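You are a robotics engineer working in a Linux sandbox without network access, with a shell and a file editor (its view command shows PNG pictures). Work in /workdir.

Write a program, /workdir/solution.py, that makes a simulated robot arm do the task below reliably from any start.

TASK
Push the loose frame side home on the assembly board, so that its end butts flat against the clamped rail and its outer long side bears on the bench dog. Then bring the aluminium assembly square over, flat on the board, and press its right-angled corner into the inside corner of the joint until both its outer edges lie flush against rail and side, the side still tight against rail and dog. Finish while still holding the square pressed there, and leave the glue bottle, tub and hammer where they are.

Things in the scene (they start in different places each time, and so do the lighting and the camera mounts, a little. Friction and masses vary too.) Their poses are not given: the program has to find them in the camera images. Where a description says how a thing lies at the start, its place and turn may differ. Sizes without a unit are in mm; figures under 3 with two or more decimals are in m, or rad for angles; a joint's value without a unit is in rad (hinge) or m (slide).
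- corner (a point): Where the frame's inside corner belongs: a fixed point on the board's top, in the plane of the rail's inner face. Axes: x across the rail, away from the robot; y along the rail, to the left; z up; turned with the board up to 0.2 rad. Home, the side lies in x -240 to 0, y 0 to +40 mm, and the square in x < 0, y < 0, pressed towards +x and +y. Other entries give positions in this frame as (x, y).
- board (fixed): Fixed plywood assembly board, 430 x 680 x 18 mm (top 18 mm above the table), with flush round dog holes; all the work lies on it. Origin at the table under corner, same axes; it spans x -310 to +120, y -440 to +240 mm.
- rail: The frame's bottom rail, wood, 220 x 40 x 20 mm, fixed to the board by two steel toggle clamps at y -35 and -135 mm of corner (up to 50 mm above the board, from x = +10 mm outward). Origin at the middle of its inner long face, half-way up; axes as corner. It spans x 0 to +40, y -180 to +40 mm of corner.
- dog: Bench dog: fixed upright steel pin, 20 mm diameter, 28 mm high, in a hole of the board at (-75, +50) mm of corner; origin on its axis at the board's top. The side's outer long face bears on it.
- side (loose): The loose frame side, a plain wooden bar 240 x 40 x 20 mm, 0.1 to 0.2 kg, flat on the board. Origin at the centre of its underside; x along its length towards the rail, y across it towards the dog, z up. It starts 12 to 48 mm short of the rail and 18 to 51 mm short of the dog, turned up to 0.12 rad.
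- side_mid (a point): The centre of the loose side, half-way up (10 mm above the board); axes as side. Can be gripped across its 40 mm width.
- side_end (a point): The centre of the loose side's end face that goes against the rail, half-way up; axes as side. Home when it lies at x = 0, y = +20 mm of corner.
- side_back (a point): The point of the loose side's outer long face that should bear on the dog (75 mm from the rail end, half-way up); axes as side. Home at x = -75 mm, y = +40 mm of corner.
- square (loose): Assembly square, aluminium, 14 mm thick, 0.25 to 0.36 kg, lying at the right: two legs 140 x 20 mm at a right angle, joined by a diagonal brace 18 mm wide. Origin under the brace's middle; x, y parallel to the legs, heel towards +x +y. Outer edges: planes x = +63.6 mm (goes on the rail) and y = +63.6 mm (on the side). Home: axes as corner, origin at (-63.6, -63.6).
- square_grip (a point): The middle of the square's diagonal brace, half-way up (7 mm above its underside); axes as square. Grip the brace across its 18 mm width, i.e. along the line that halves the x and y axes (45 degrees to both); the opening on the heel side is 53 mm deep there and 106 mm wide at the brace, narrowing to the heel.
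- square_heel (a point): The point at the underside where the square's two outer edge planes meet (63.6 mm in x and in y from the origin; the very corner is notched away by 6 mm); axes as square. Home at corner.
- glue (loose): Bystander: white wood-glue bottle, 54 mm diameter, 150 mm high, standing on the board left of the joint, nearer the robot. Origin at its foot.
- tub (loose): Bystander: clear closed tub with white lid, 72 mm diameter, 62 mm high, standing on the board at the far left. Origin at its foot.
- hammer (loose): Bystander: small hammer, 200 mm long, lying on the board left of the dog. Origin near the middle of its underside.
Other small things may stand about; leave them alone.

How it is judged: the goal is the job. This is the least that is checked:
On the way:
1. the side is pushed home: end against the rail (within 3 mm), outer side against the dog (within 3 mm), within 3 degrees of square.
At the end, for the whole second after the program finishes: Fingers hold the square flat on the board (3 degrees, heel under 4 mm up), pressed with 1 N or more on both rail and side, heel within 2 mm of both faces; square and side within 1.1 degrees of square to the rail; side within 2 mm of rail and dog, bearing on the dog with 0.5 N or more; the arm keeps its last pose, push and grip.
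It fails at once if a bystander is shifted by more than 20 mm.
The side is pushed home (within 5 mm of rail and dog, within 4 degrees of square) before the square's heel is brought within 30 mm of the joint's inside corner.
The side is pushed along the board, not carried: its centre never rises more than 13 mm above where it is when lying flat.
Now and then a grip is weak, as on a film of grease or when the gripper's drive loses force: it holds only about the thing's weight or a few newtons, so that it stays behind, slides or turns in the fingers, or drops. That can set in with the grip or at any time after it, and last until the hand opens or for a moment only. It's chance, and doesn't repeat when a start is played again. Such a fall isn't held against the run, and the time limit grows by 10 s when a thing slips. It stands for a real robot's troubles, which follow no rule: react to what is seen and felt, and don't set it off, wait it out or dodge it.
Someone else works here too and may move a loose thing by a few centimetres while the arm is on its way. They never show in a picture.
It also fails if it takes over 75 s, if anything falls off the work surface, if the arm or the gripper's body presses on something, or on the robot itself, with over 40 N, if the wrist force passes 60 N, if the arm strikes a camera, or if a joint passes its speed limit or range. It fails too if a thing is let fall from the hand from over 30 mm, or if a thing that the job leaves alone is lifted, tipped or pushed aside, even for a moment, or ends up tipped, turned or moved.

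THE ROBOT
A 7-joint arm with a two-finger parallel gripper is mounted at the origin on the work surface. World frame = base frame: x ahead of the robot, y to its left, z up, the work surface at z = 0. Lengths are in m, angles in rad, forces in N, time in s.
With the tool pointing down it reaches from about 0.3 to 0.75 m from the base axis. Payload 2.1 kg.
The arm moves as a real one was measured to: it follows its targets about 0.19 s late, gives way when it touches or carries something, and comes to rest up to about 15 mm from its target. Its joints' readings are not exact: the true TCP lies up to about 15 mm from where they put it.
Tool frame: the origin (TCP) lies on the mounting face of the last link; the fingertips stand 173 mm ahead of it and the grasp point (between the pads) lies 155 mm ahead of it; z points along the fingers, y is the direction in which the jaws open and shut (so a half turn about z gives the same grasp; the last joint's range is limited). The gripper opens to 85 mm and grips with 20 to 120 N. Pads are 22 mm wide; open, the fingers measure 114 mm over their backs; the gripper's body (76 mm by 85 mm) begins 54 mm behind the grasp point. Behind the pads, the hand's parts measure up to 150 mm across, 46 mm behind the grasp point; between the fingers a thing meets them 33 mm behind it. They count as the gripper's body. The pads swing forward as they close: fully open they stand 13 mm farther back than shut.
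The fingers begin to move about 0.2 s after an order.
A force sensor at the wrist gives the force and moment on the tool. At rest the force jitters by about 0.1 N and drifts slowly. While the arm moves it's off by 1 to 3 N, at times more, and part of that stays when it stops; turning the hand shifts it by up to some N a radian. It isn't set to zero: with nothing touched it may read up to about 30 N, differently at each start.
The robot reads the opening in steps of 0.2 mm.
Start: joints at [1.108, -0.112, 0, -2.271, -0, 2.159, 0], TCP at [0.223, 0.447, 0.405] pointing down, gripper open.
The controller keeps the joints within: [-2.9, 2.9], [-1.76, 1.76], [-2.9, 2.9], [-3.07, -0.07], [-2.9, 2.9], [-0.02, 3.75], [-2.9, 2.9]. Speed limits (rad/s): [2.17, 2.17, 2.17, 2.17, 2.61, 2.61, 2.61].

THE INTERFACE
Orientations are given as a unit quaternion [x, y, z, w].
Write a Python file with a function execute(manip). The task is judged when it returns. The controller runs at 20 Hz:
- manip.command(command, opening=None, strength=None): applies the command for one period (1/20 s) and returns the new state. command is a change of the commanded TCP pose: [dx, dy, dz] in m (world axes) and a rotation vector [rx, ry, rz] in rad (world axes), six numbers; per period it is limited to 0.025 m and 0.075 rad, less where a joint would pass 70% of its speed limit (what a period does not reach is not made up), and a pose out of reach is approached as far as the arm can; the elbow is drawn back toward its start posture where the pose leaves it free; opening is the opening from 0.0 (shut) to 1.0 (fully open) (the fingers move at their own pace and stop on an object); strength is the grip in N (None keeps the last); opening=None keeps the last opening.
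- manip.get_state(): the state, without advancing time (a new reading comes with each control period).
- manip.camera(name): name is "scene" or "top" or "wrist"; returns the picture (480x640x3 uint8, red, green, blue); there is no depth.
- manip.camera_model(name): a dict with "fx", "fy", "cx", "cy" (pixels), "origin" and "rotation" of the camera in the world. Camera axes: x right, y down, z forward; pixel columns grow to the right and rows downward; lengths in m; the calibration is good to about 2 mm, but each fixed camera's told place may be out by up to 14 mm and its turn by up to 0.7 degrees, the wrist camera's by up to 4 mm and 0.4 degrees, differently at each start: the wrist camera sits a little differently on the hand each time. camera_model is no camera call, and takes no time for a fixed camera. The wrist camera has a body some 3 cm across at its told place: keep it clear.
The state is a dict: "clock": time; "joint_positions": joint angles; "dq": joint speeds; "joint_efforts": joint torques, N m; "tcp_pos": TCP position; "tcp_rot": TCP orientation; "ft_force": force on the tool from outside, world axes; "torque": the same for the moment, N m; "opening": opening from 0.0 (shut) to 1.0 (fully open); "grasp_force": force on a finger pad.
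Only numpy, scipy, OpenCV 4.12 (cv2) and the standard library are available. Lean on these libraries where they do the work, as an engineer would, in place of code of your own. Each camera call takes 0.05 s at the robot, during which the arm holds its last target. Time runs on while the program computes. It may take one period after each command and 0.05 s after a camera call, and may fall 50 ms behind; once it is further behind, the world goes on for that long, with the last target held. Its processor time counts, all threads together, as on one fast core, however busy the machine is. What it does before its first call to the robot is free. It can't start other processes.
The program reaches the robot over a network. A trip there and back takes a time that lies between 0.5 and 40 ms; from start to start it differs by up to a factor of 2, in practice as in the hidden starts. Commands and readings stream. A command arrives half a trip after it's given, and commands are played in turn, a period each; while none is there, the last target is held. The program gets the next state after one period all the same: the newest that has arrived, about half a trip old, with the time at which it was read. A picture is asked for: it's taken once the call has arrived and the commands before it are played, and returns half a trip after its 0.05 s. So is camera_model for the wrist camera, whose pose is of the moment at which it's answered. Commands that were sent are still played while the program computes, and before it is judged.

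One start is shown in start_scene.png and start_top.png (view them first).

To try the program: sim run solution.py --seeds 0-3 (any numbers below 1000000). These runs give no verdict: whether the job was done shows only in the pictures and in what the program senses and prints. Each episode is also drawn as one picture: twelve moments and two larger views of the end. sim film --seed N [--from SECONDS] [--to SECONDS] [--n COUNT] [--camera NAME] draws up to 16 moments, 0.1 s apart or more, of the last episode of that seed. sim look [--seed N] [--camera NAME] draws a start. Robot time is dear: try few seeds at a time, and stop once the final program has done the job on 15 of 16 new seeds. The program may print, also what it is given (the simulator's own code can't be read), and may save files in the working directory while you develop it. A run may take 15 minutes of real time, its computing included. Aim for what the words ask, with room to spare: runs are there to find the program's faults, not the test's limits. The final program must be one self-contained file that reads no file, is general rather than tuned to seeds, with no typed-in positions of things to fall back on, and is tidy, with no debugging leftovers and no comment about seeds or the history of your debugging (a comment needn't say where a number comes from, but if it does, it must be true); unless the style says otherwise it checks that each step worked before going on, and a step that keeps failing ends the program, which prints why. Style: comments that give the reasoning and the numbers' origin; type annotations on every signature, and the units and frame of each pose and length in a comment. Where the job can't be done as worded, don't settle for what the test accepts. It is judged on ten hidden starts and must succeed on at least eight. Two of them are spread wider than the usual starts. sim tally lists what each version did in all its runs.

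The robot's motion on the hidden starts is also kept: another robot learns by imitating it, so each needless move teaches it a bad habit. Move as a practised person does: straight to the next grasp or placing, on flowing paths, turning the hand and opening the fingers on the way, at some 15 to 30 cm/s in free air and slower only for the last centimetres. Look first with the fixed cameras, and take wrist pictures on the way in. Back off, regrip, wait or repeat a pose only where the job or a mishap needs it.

View /workdir/start_scene.png

View /workdir/start_top.png

```bash
cd /workdir; ls -la; sim --help; python3 -V; nproc; python3 -c "import cv2,scipy,numpy;print(cv2.__version__,scipy.__version__,numpy.__version__)"; python3 -c "import matplotlib"
```

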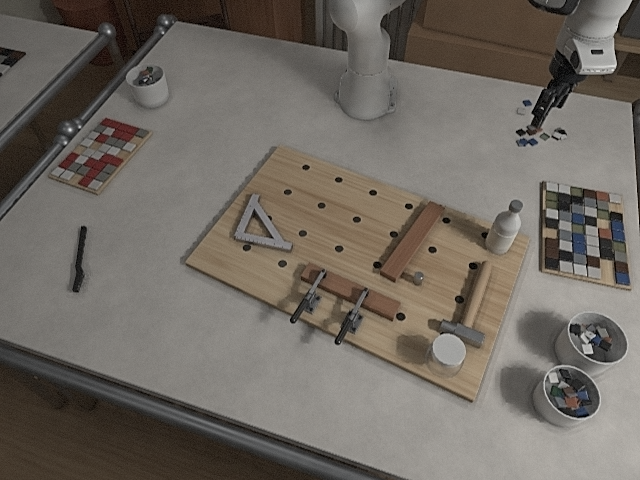

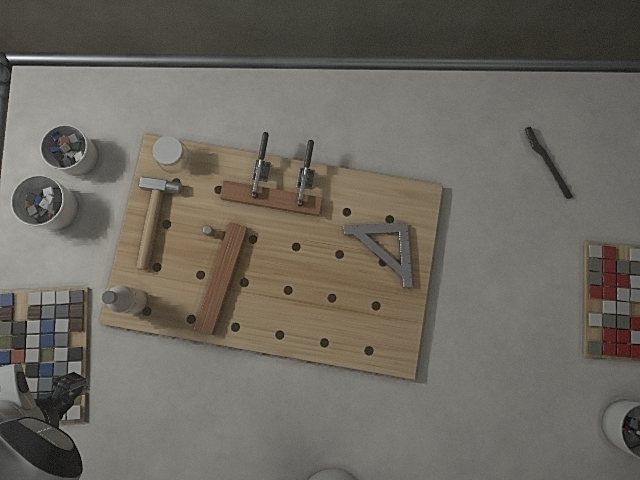

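```text
total 872
drwxr-xr-x  3 agent agent   4096 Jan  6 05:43 .
drwxr-xr-x 23 root  root    4096 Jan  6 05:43 ..
drwxr-xr-x  2 agent agent   4096 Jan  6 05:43 pics
-rw-r--r--  1 agent agent 456092 Jan  1  1970 start_scene.png
-rw-r--r--  1 agent agent 421747 Jan  1  1970 start_top.png
usage: sim [-h] {run,look,film,tally} ...

positional arguments:
  {run,look,film,tally}

options:
  -h, --help            show this help message and exit
Python 3.13.15
4
4.12.0 1.16.1 2.3.5
Traceback (most recent call last):
  File "<string>", line 1, in <module>
    import matplotlib
ModuleNotFoundError: No module named 'matplotlib'
```

```bash
cd /workdir; ls pics; for c in run look film tally; do sim $c --help; done; sim look --seed 1; sim look --seed 2 --camera top; sim look --seed 1 --camera wrist; ls pics
```

```text
usage: sim run [-h] [--seeds SEEDS] [--film] program

positional arguments:
  program

options:
  -h, --help     show this help message and exit
  --seeds SEEDS
  --film
usage: sim look [-h] [--seed SEED] [--camera CAMERA]

options:
  -h, --help       show this help message and exit
  --seed SEED
  --camera CAMERA
usage: sim film [-h] [--seed SEED] [--from START] [--to STOP] [--n N]
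                [--camera CAMERA]

options:
  -h, --help       show this help message and exit
  --seed SEED
  --from START
  --to STOP
  --n N
  --camera CAMERA
usage: sim tally [-h] [program]

positional arguments:
  program

options:
  -h, --help  show this help message and exit
picture: /workdir/pics/look_1.png
picture: /workdir/pics/look_2.png
picture: /workdir/pics/look_3.png
look_1.png
look_2.png
look_3.png
```

View /workdir/pics/look_1.png

View /workdir/pics/look_2.png

View /workdir/pics/look_3.png

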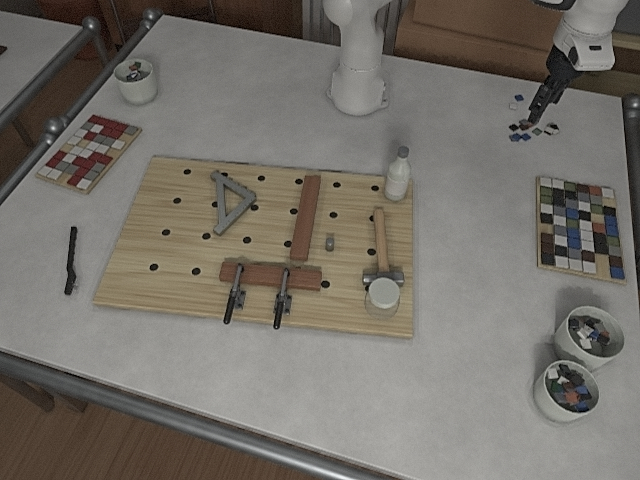

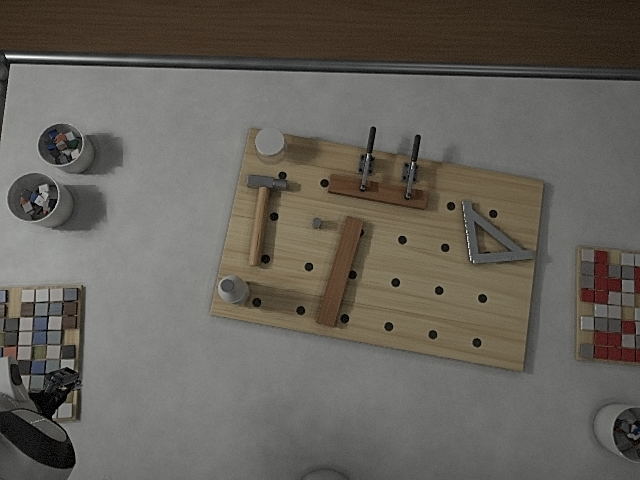

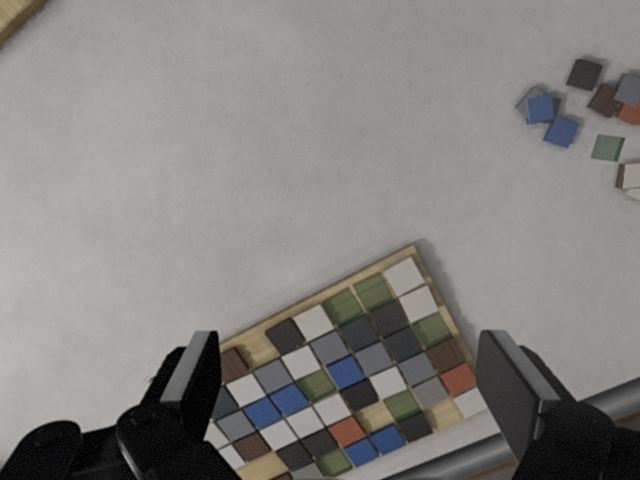

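```bash
cd /workdir; mkdir -p dev data; cat > dev/cap.py <<'E'
import numpy as np, pickle, os, glob
def execute(manip):
    d={}
    for n in ("top","scene","wrist"):
        d[n]=(manip.camera(n),manip.camera_model(n))
    d["state"]=manip.get_state()
    k=len(glob.glob("/workdir/data/cap*.pkl"))
    import zlib
    pickle.dump(d,open("/workdir/data/cap_%d.pkl"%zlib.crc32(d["top"][0].tobytes()),"wb"))
    np.set_printoptions(precision=4,suppress=True)
    print(zlib.crc32(d["top"][0].tobytes()))
    for n in ("top","scene","wrist"): print(n,d[n][1])
    print(d["state"])
E
time sim run dev/cap.py --seeds 0-1; ls data pics
```

```text
seed 0: ran (1.57 s)
  peaks (forces smoothed over 0.04 s; joint_speed as a share of its limit): {'wrist_N': 0.03, 'joint_speed': 0.0}
  printed:
    2612708030
    top {'fx': 544.263002353707, 'fy': 544.263002353707, 'cx': 324.68408784789983, 'cy': 238.30775994709617, 'origin': array([0.3555, 0.0114, 1.1764]), 'rotation': array([-0.6998,  0.7089, -0.0632,  0.0616])}
    scene {'fx': 495.0564818083028, 'fy': 495.0564818083028, 'cx': 314.3506324503389, 'cy': 237.06662455783678, 'origin': array([1.1546, 0.2296, 0.9992]), 'rotation': array([ 0.5518,  0.7794, -0.2384, -0.1768])}
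    wrist {'fx': 445.6289273550299, 'fy': 445.6289273550299, 'cx': 315.65142682513886, 'cy': 238.7692238120293, 'origin': array([0.1984, 0.3679, 0.3738]), 'rotation': array([0.2258, 0.9607, 0.1571, 0.037 ])}
    {'clock': 0.25, 'joint_positions': array([ 1.108 , -0.1123, -0.0002, -2.2699, -0.    ,  2.1593,  0.    ]), 'dq': array([ 0.0025,  0.0019,  0.0012, -0.    ,  0.0012,  0.0012, -0.0011]), 'joint_efforts': array([ -0.0011, -25.9336,  -0.1615,  22.2381,   0.5354,   2.333 ,
            -0.0365]), 'tcp_pos': array([0.2234, 0.4475, 0.4055]), 'tcp_rot': array([ 0.8505,  0.526 ,  0.0007, -0.0005]), 'ft_force': array([ 2.9886,  5.7568, -9.9564]), 'torque': array([ 0.134 , -0.1867, -0.0592]), 'grasp_force': 0.0, 'opening': 1.001030444964871}
seed 1: ran (1.61 s)
  peaks (forces smoothed over 0.04 s; joint_speed as a share of its limit): {'wrist_N': 0.03, 'joint_speed': 0.0}
  printed:
    4281814904
    top {'fx': 544.263002353707, 'fy': 544.263002353707, 'cx': 324.68408784789983, 'cy': 238.30775994709617, 'origin': array([0.3281, 0.025 , 1.1911]), 'rotation': array([-0.6968,  0.7112, -0.0628,  0.0684])}
    scene {'fx': 495.0564818083028, 'fy': 495.0564818083028, 'cx': 314.3506324503389, 'cy': 237.06662455783678, 'origin': array([1.1609, 0.2105, 0.9531]), 'rotation': array([ 0.5678,  0.7668, -0.2377, -0.1819])}
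    wrist {'fx': 445.6289273550299, 'fy': 445.6289273550299, 'cx': 315.65142682513886, 'cy': 238.7692238120293, 'origin': array([0.1984, 0.3679, 0.3738]), 'rotation': array([0.2258, 0.9607, 0.1571, 0.037 ])}
    {'clock': 0.2917, 'joint_positions': array([ 1.108 , -0.1123, -0.0002, -2.2699, -0.    ,  2.1593, -0.    ]), 'dq': array([-0.0004, -0.0006,  0.0002,  0.0006,  0.0007,  0.0027,  0.0006]), 'joint_efforts': array([ -0.0342, -25.8874,  -0.082 ,  22.1986,   0.6291,   2.409 ,
            -0.0725]), 'tcp_pos': array([0.2234, 0.4475, 0.4055]), 'tcp_rot': array([ 0.8505,  0.526 ,  0.0007, -0.0005]), 'ft_force': array([ 0.8669, -5.8446, -2.6297]), 'torque': array([-0.0817,  0.0215, -0.0733]), 'grasp_force': 0.0, 'opening': 1.001030444964871}
2 run
data:
cap_2612708030.pkl
cap_4281814904.pkl

pics:
look_1.png
look_2.png
look_3.png

real	0m3.096s
user	0m0.024s
sys	0m0.000s
```

```bash
cd /workdir; sim run dev/cap.py --seeds 2-15 | grep -A1 -E "printed" | grep -E "^ +[0-9]" | tr -d ' ' > /tmp/ids; cat > dev/ren.py <<'E'
import os
ids=["2612708030","4281814904"]+open("/tmp/ids").read().split()
for i,k in enumerate(ids): os.rename(f"data/cap_{k}.pkl",f"data/s{i}.pkl")
import pickle,cv2,numpy as np
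ims=[pickle.load(open(f"data/s{i}.pkl","rb"))["top"][0][80:420,60:600,::-1] for i in range(16)]
cv2.imwrite("pics/m.png",np.vstack([np.hstack(ims[i*4:i*4+4]) for i in range(4)]))
E
python3 dev/ren.py
```

View /workdir/pics/m.png

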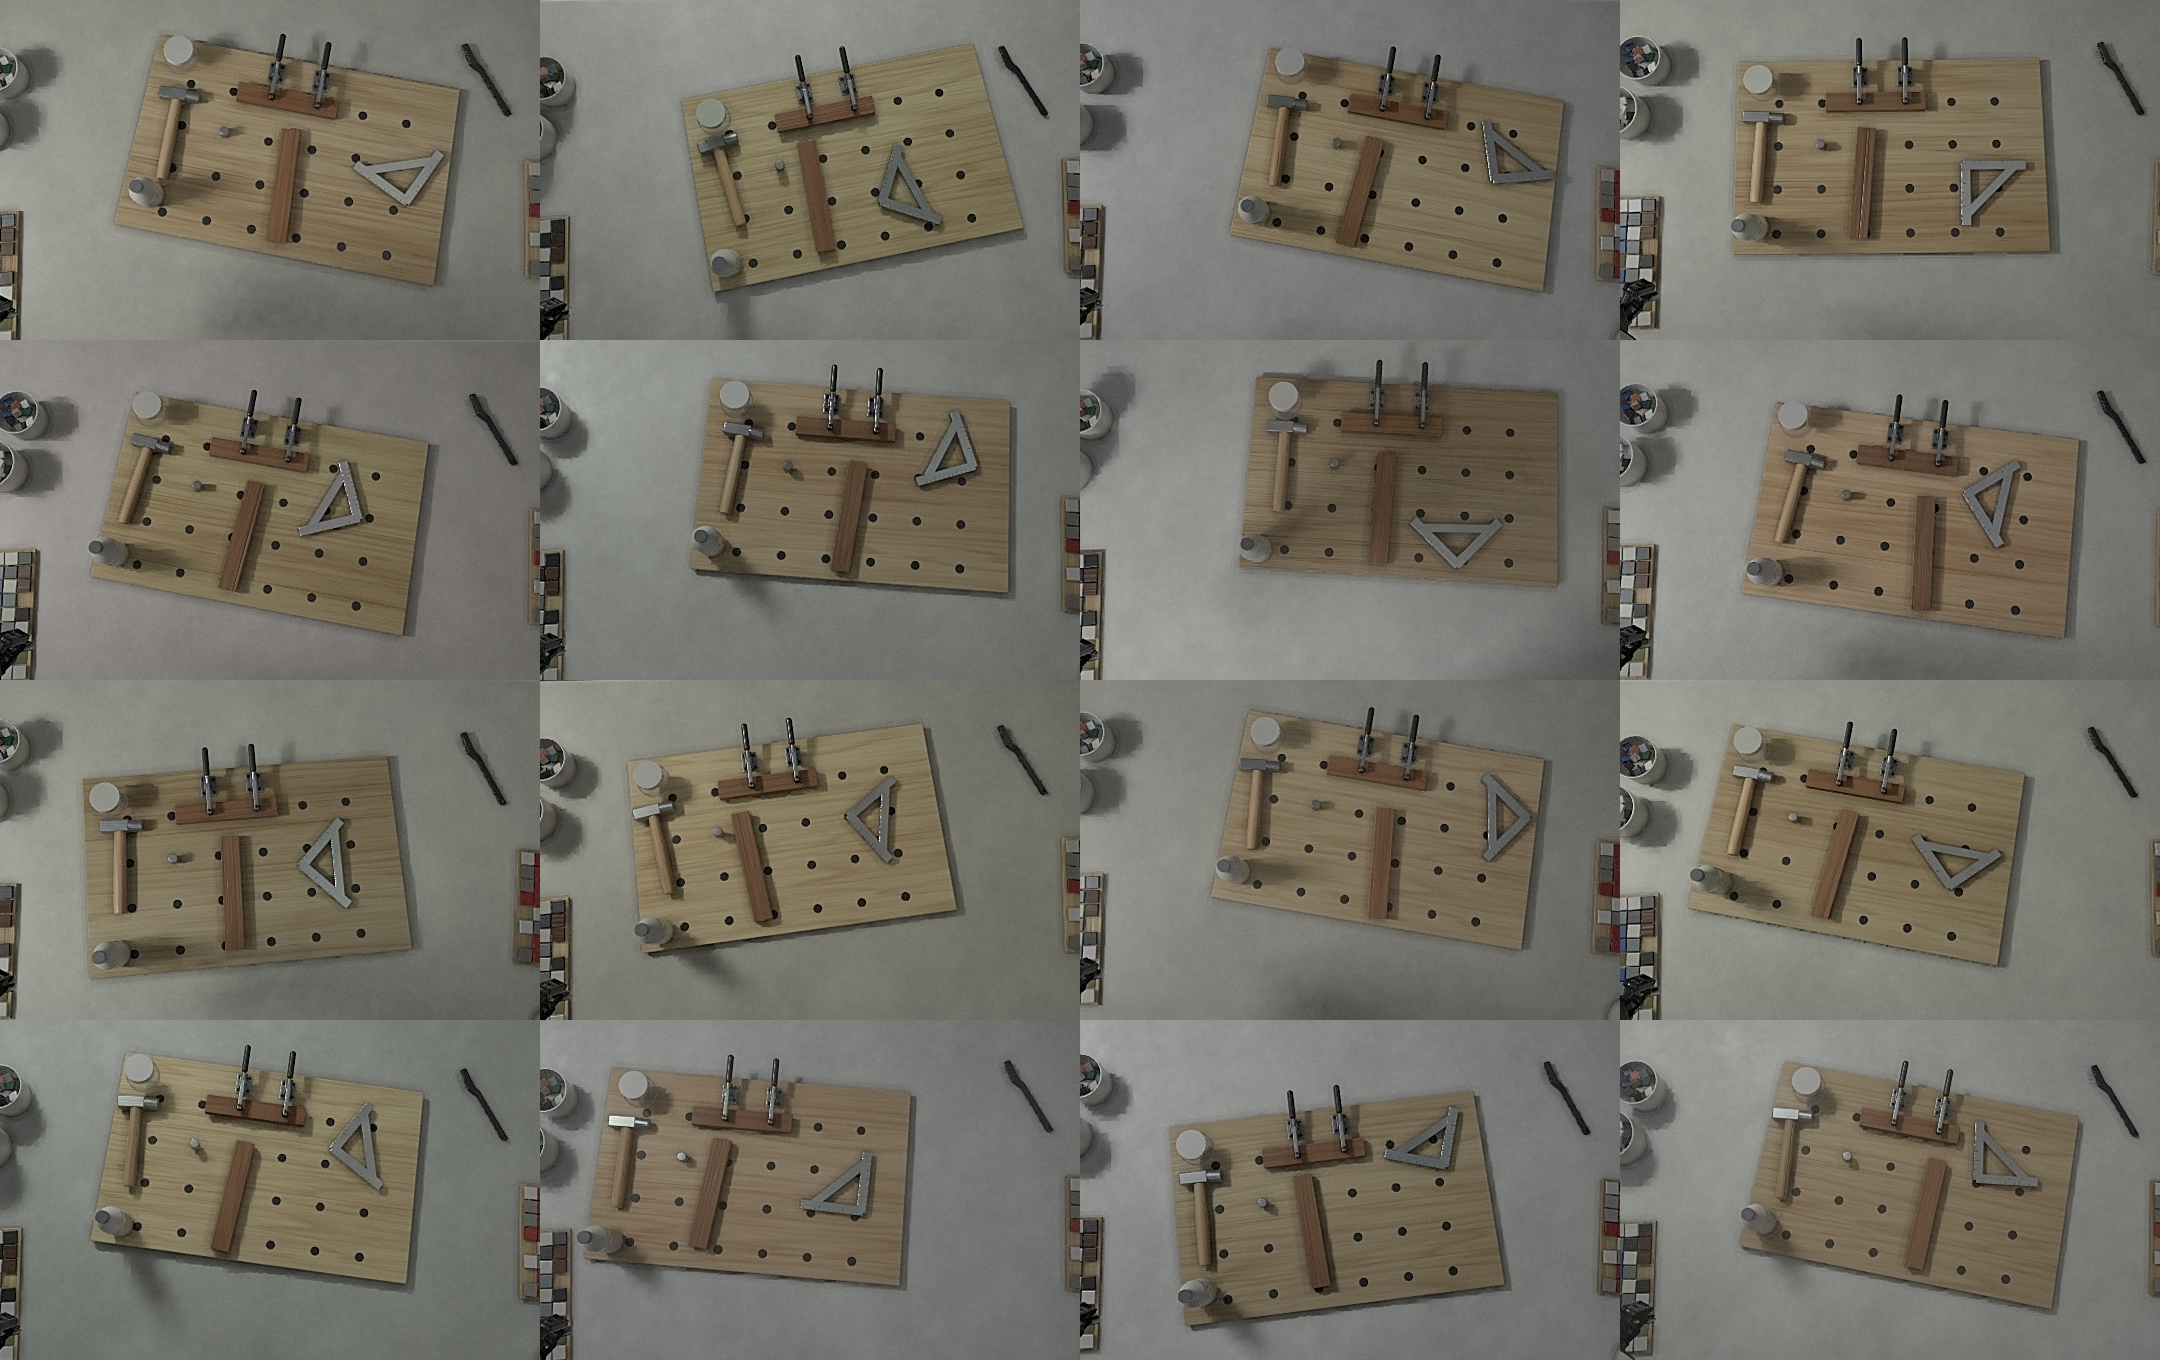

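```bash
cd /workdir; cat > dev/rect.py <<'E'
import pickle,cv2,numpy as np
from scipy.spatial.transform import Rotation as R
def rect(img,m,z,x0=0.15,x1=0.8,y0=-0.55,y1=0.45,res=0.001):
    X,Y=np.meshgrid(np.arange(x1,x0,-res),np.arange(y1,y0,-res),indexing="ij")
    P=np.stack([X,Y,np.full_like(X,z)],-1)-m["origin"]
    C=P@R.from_quat(m["rotation"]).as_matrix()
    return cv2.remap(img,(C[...,0]/C[...,2]*m["fx"]+m["cx"]).astype("f4"),(C[...,1]/C[...,2]*m["fy"]+m["cy"]).astype("f4"),cv2.INTER_CUBIC)
if __name__=="__main__":
    out=[]
    for s in (3,6):
        d=pickle.load(open(f"data/s{s}.pkl","rb"))
        out.append(np.hstack([rect(*d[n],0.018) for n in("top","scene")]))
    cv2.imwrite("pics/m.png",np.vstack(out)[...,::-1])
E
python3 dev/rect.py
```

View /workdir/pics/m.png

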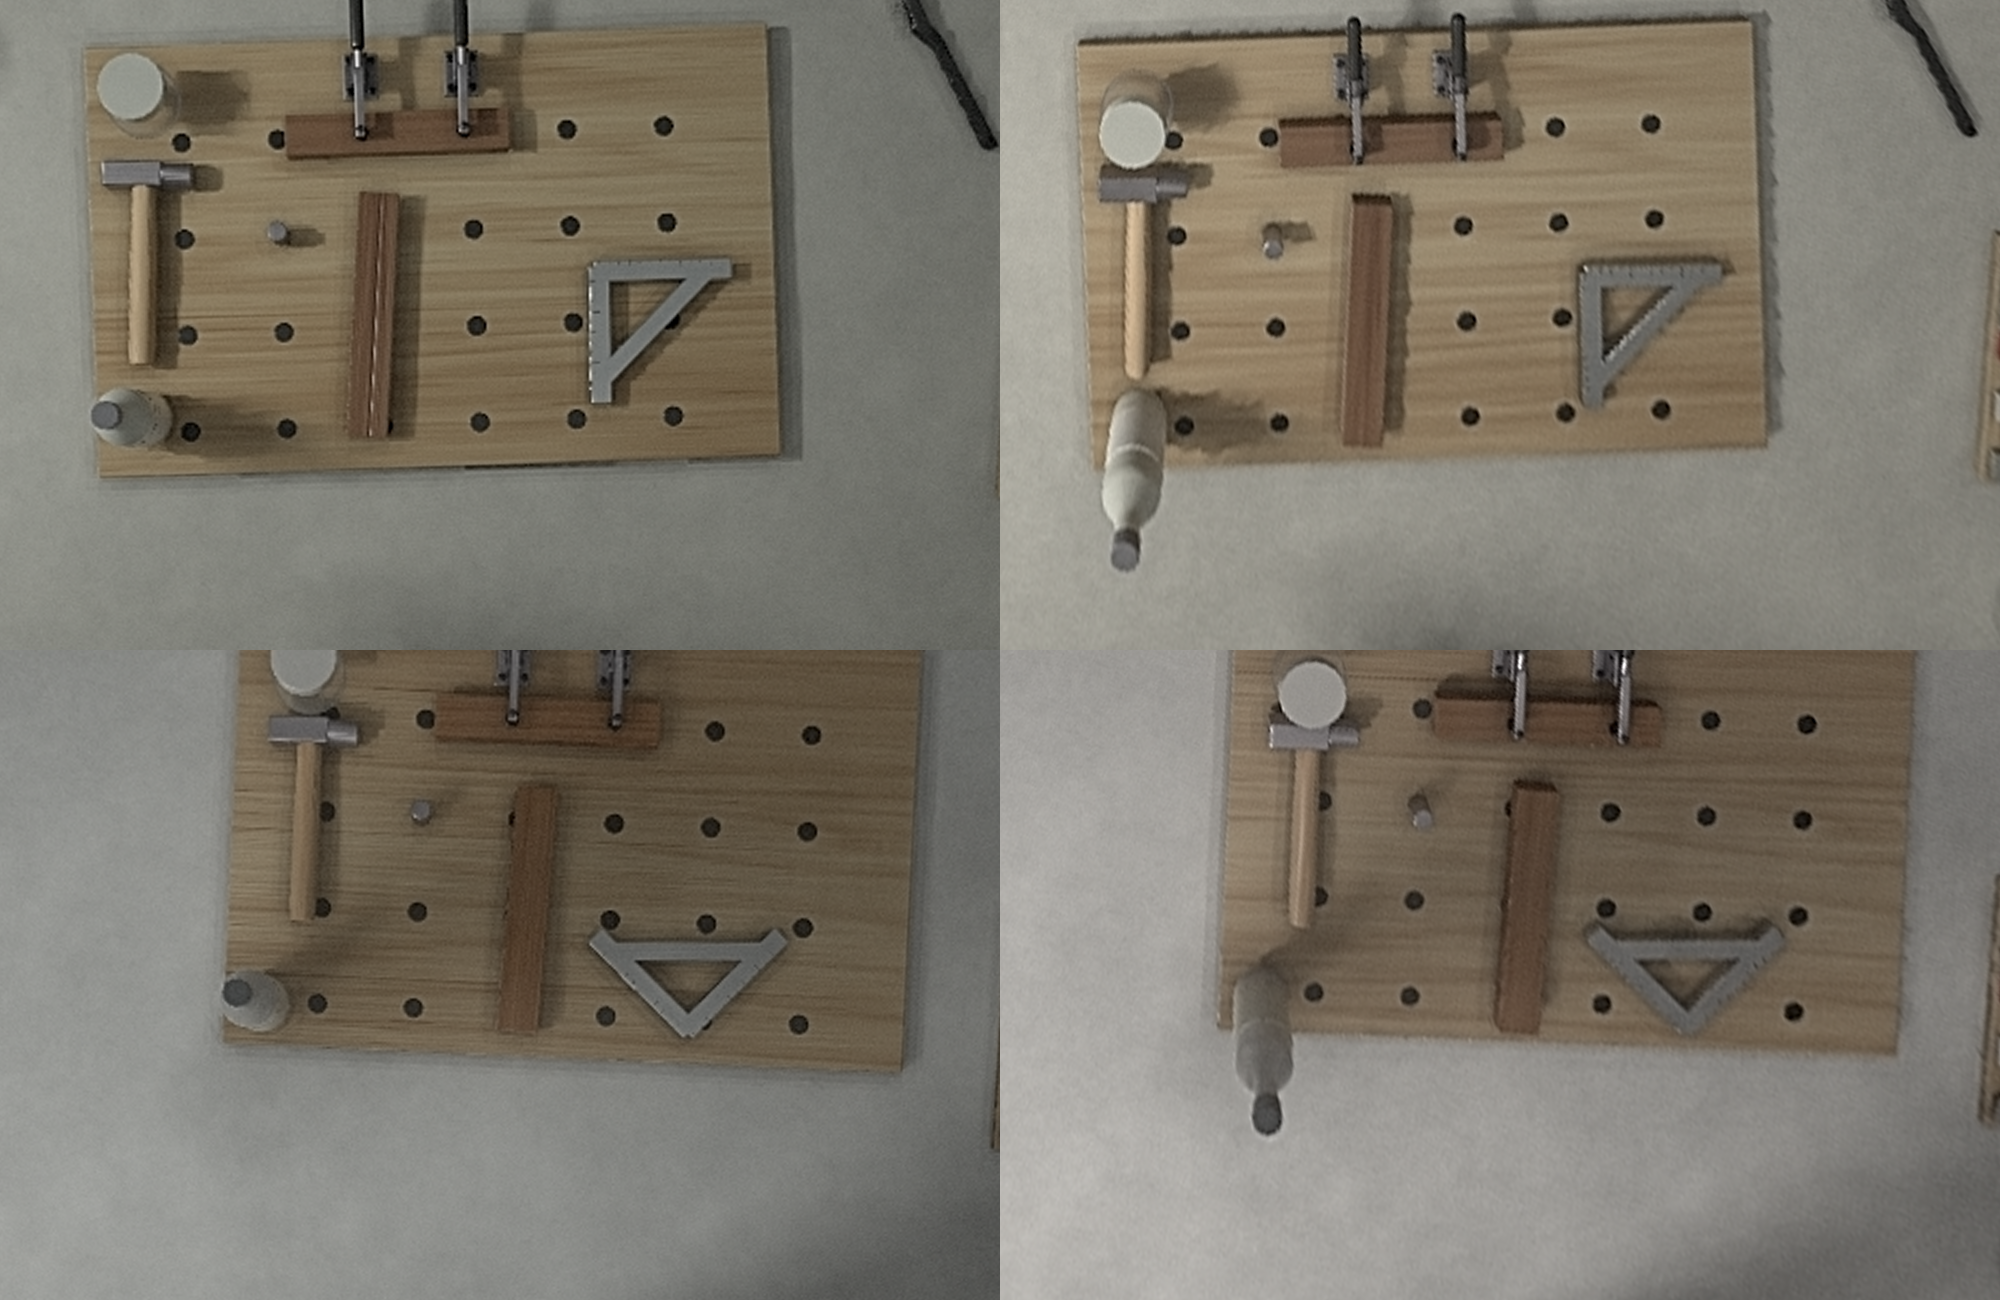

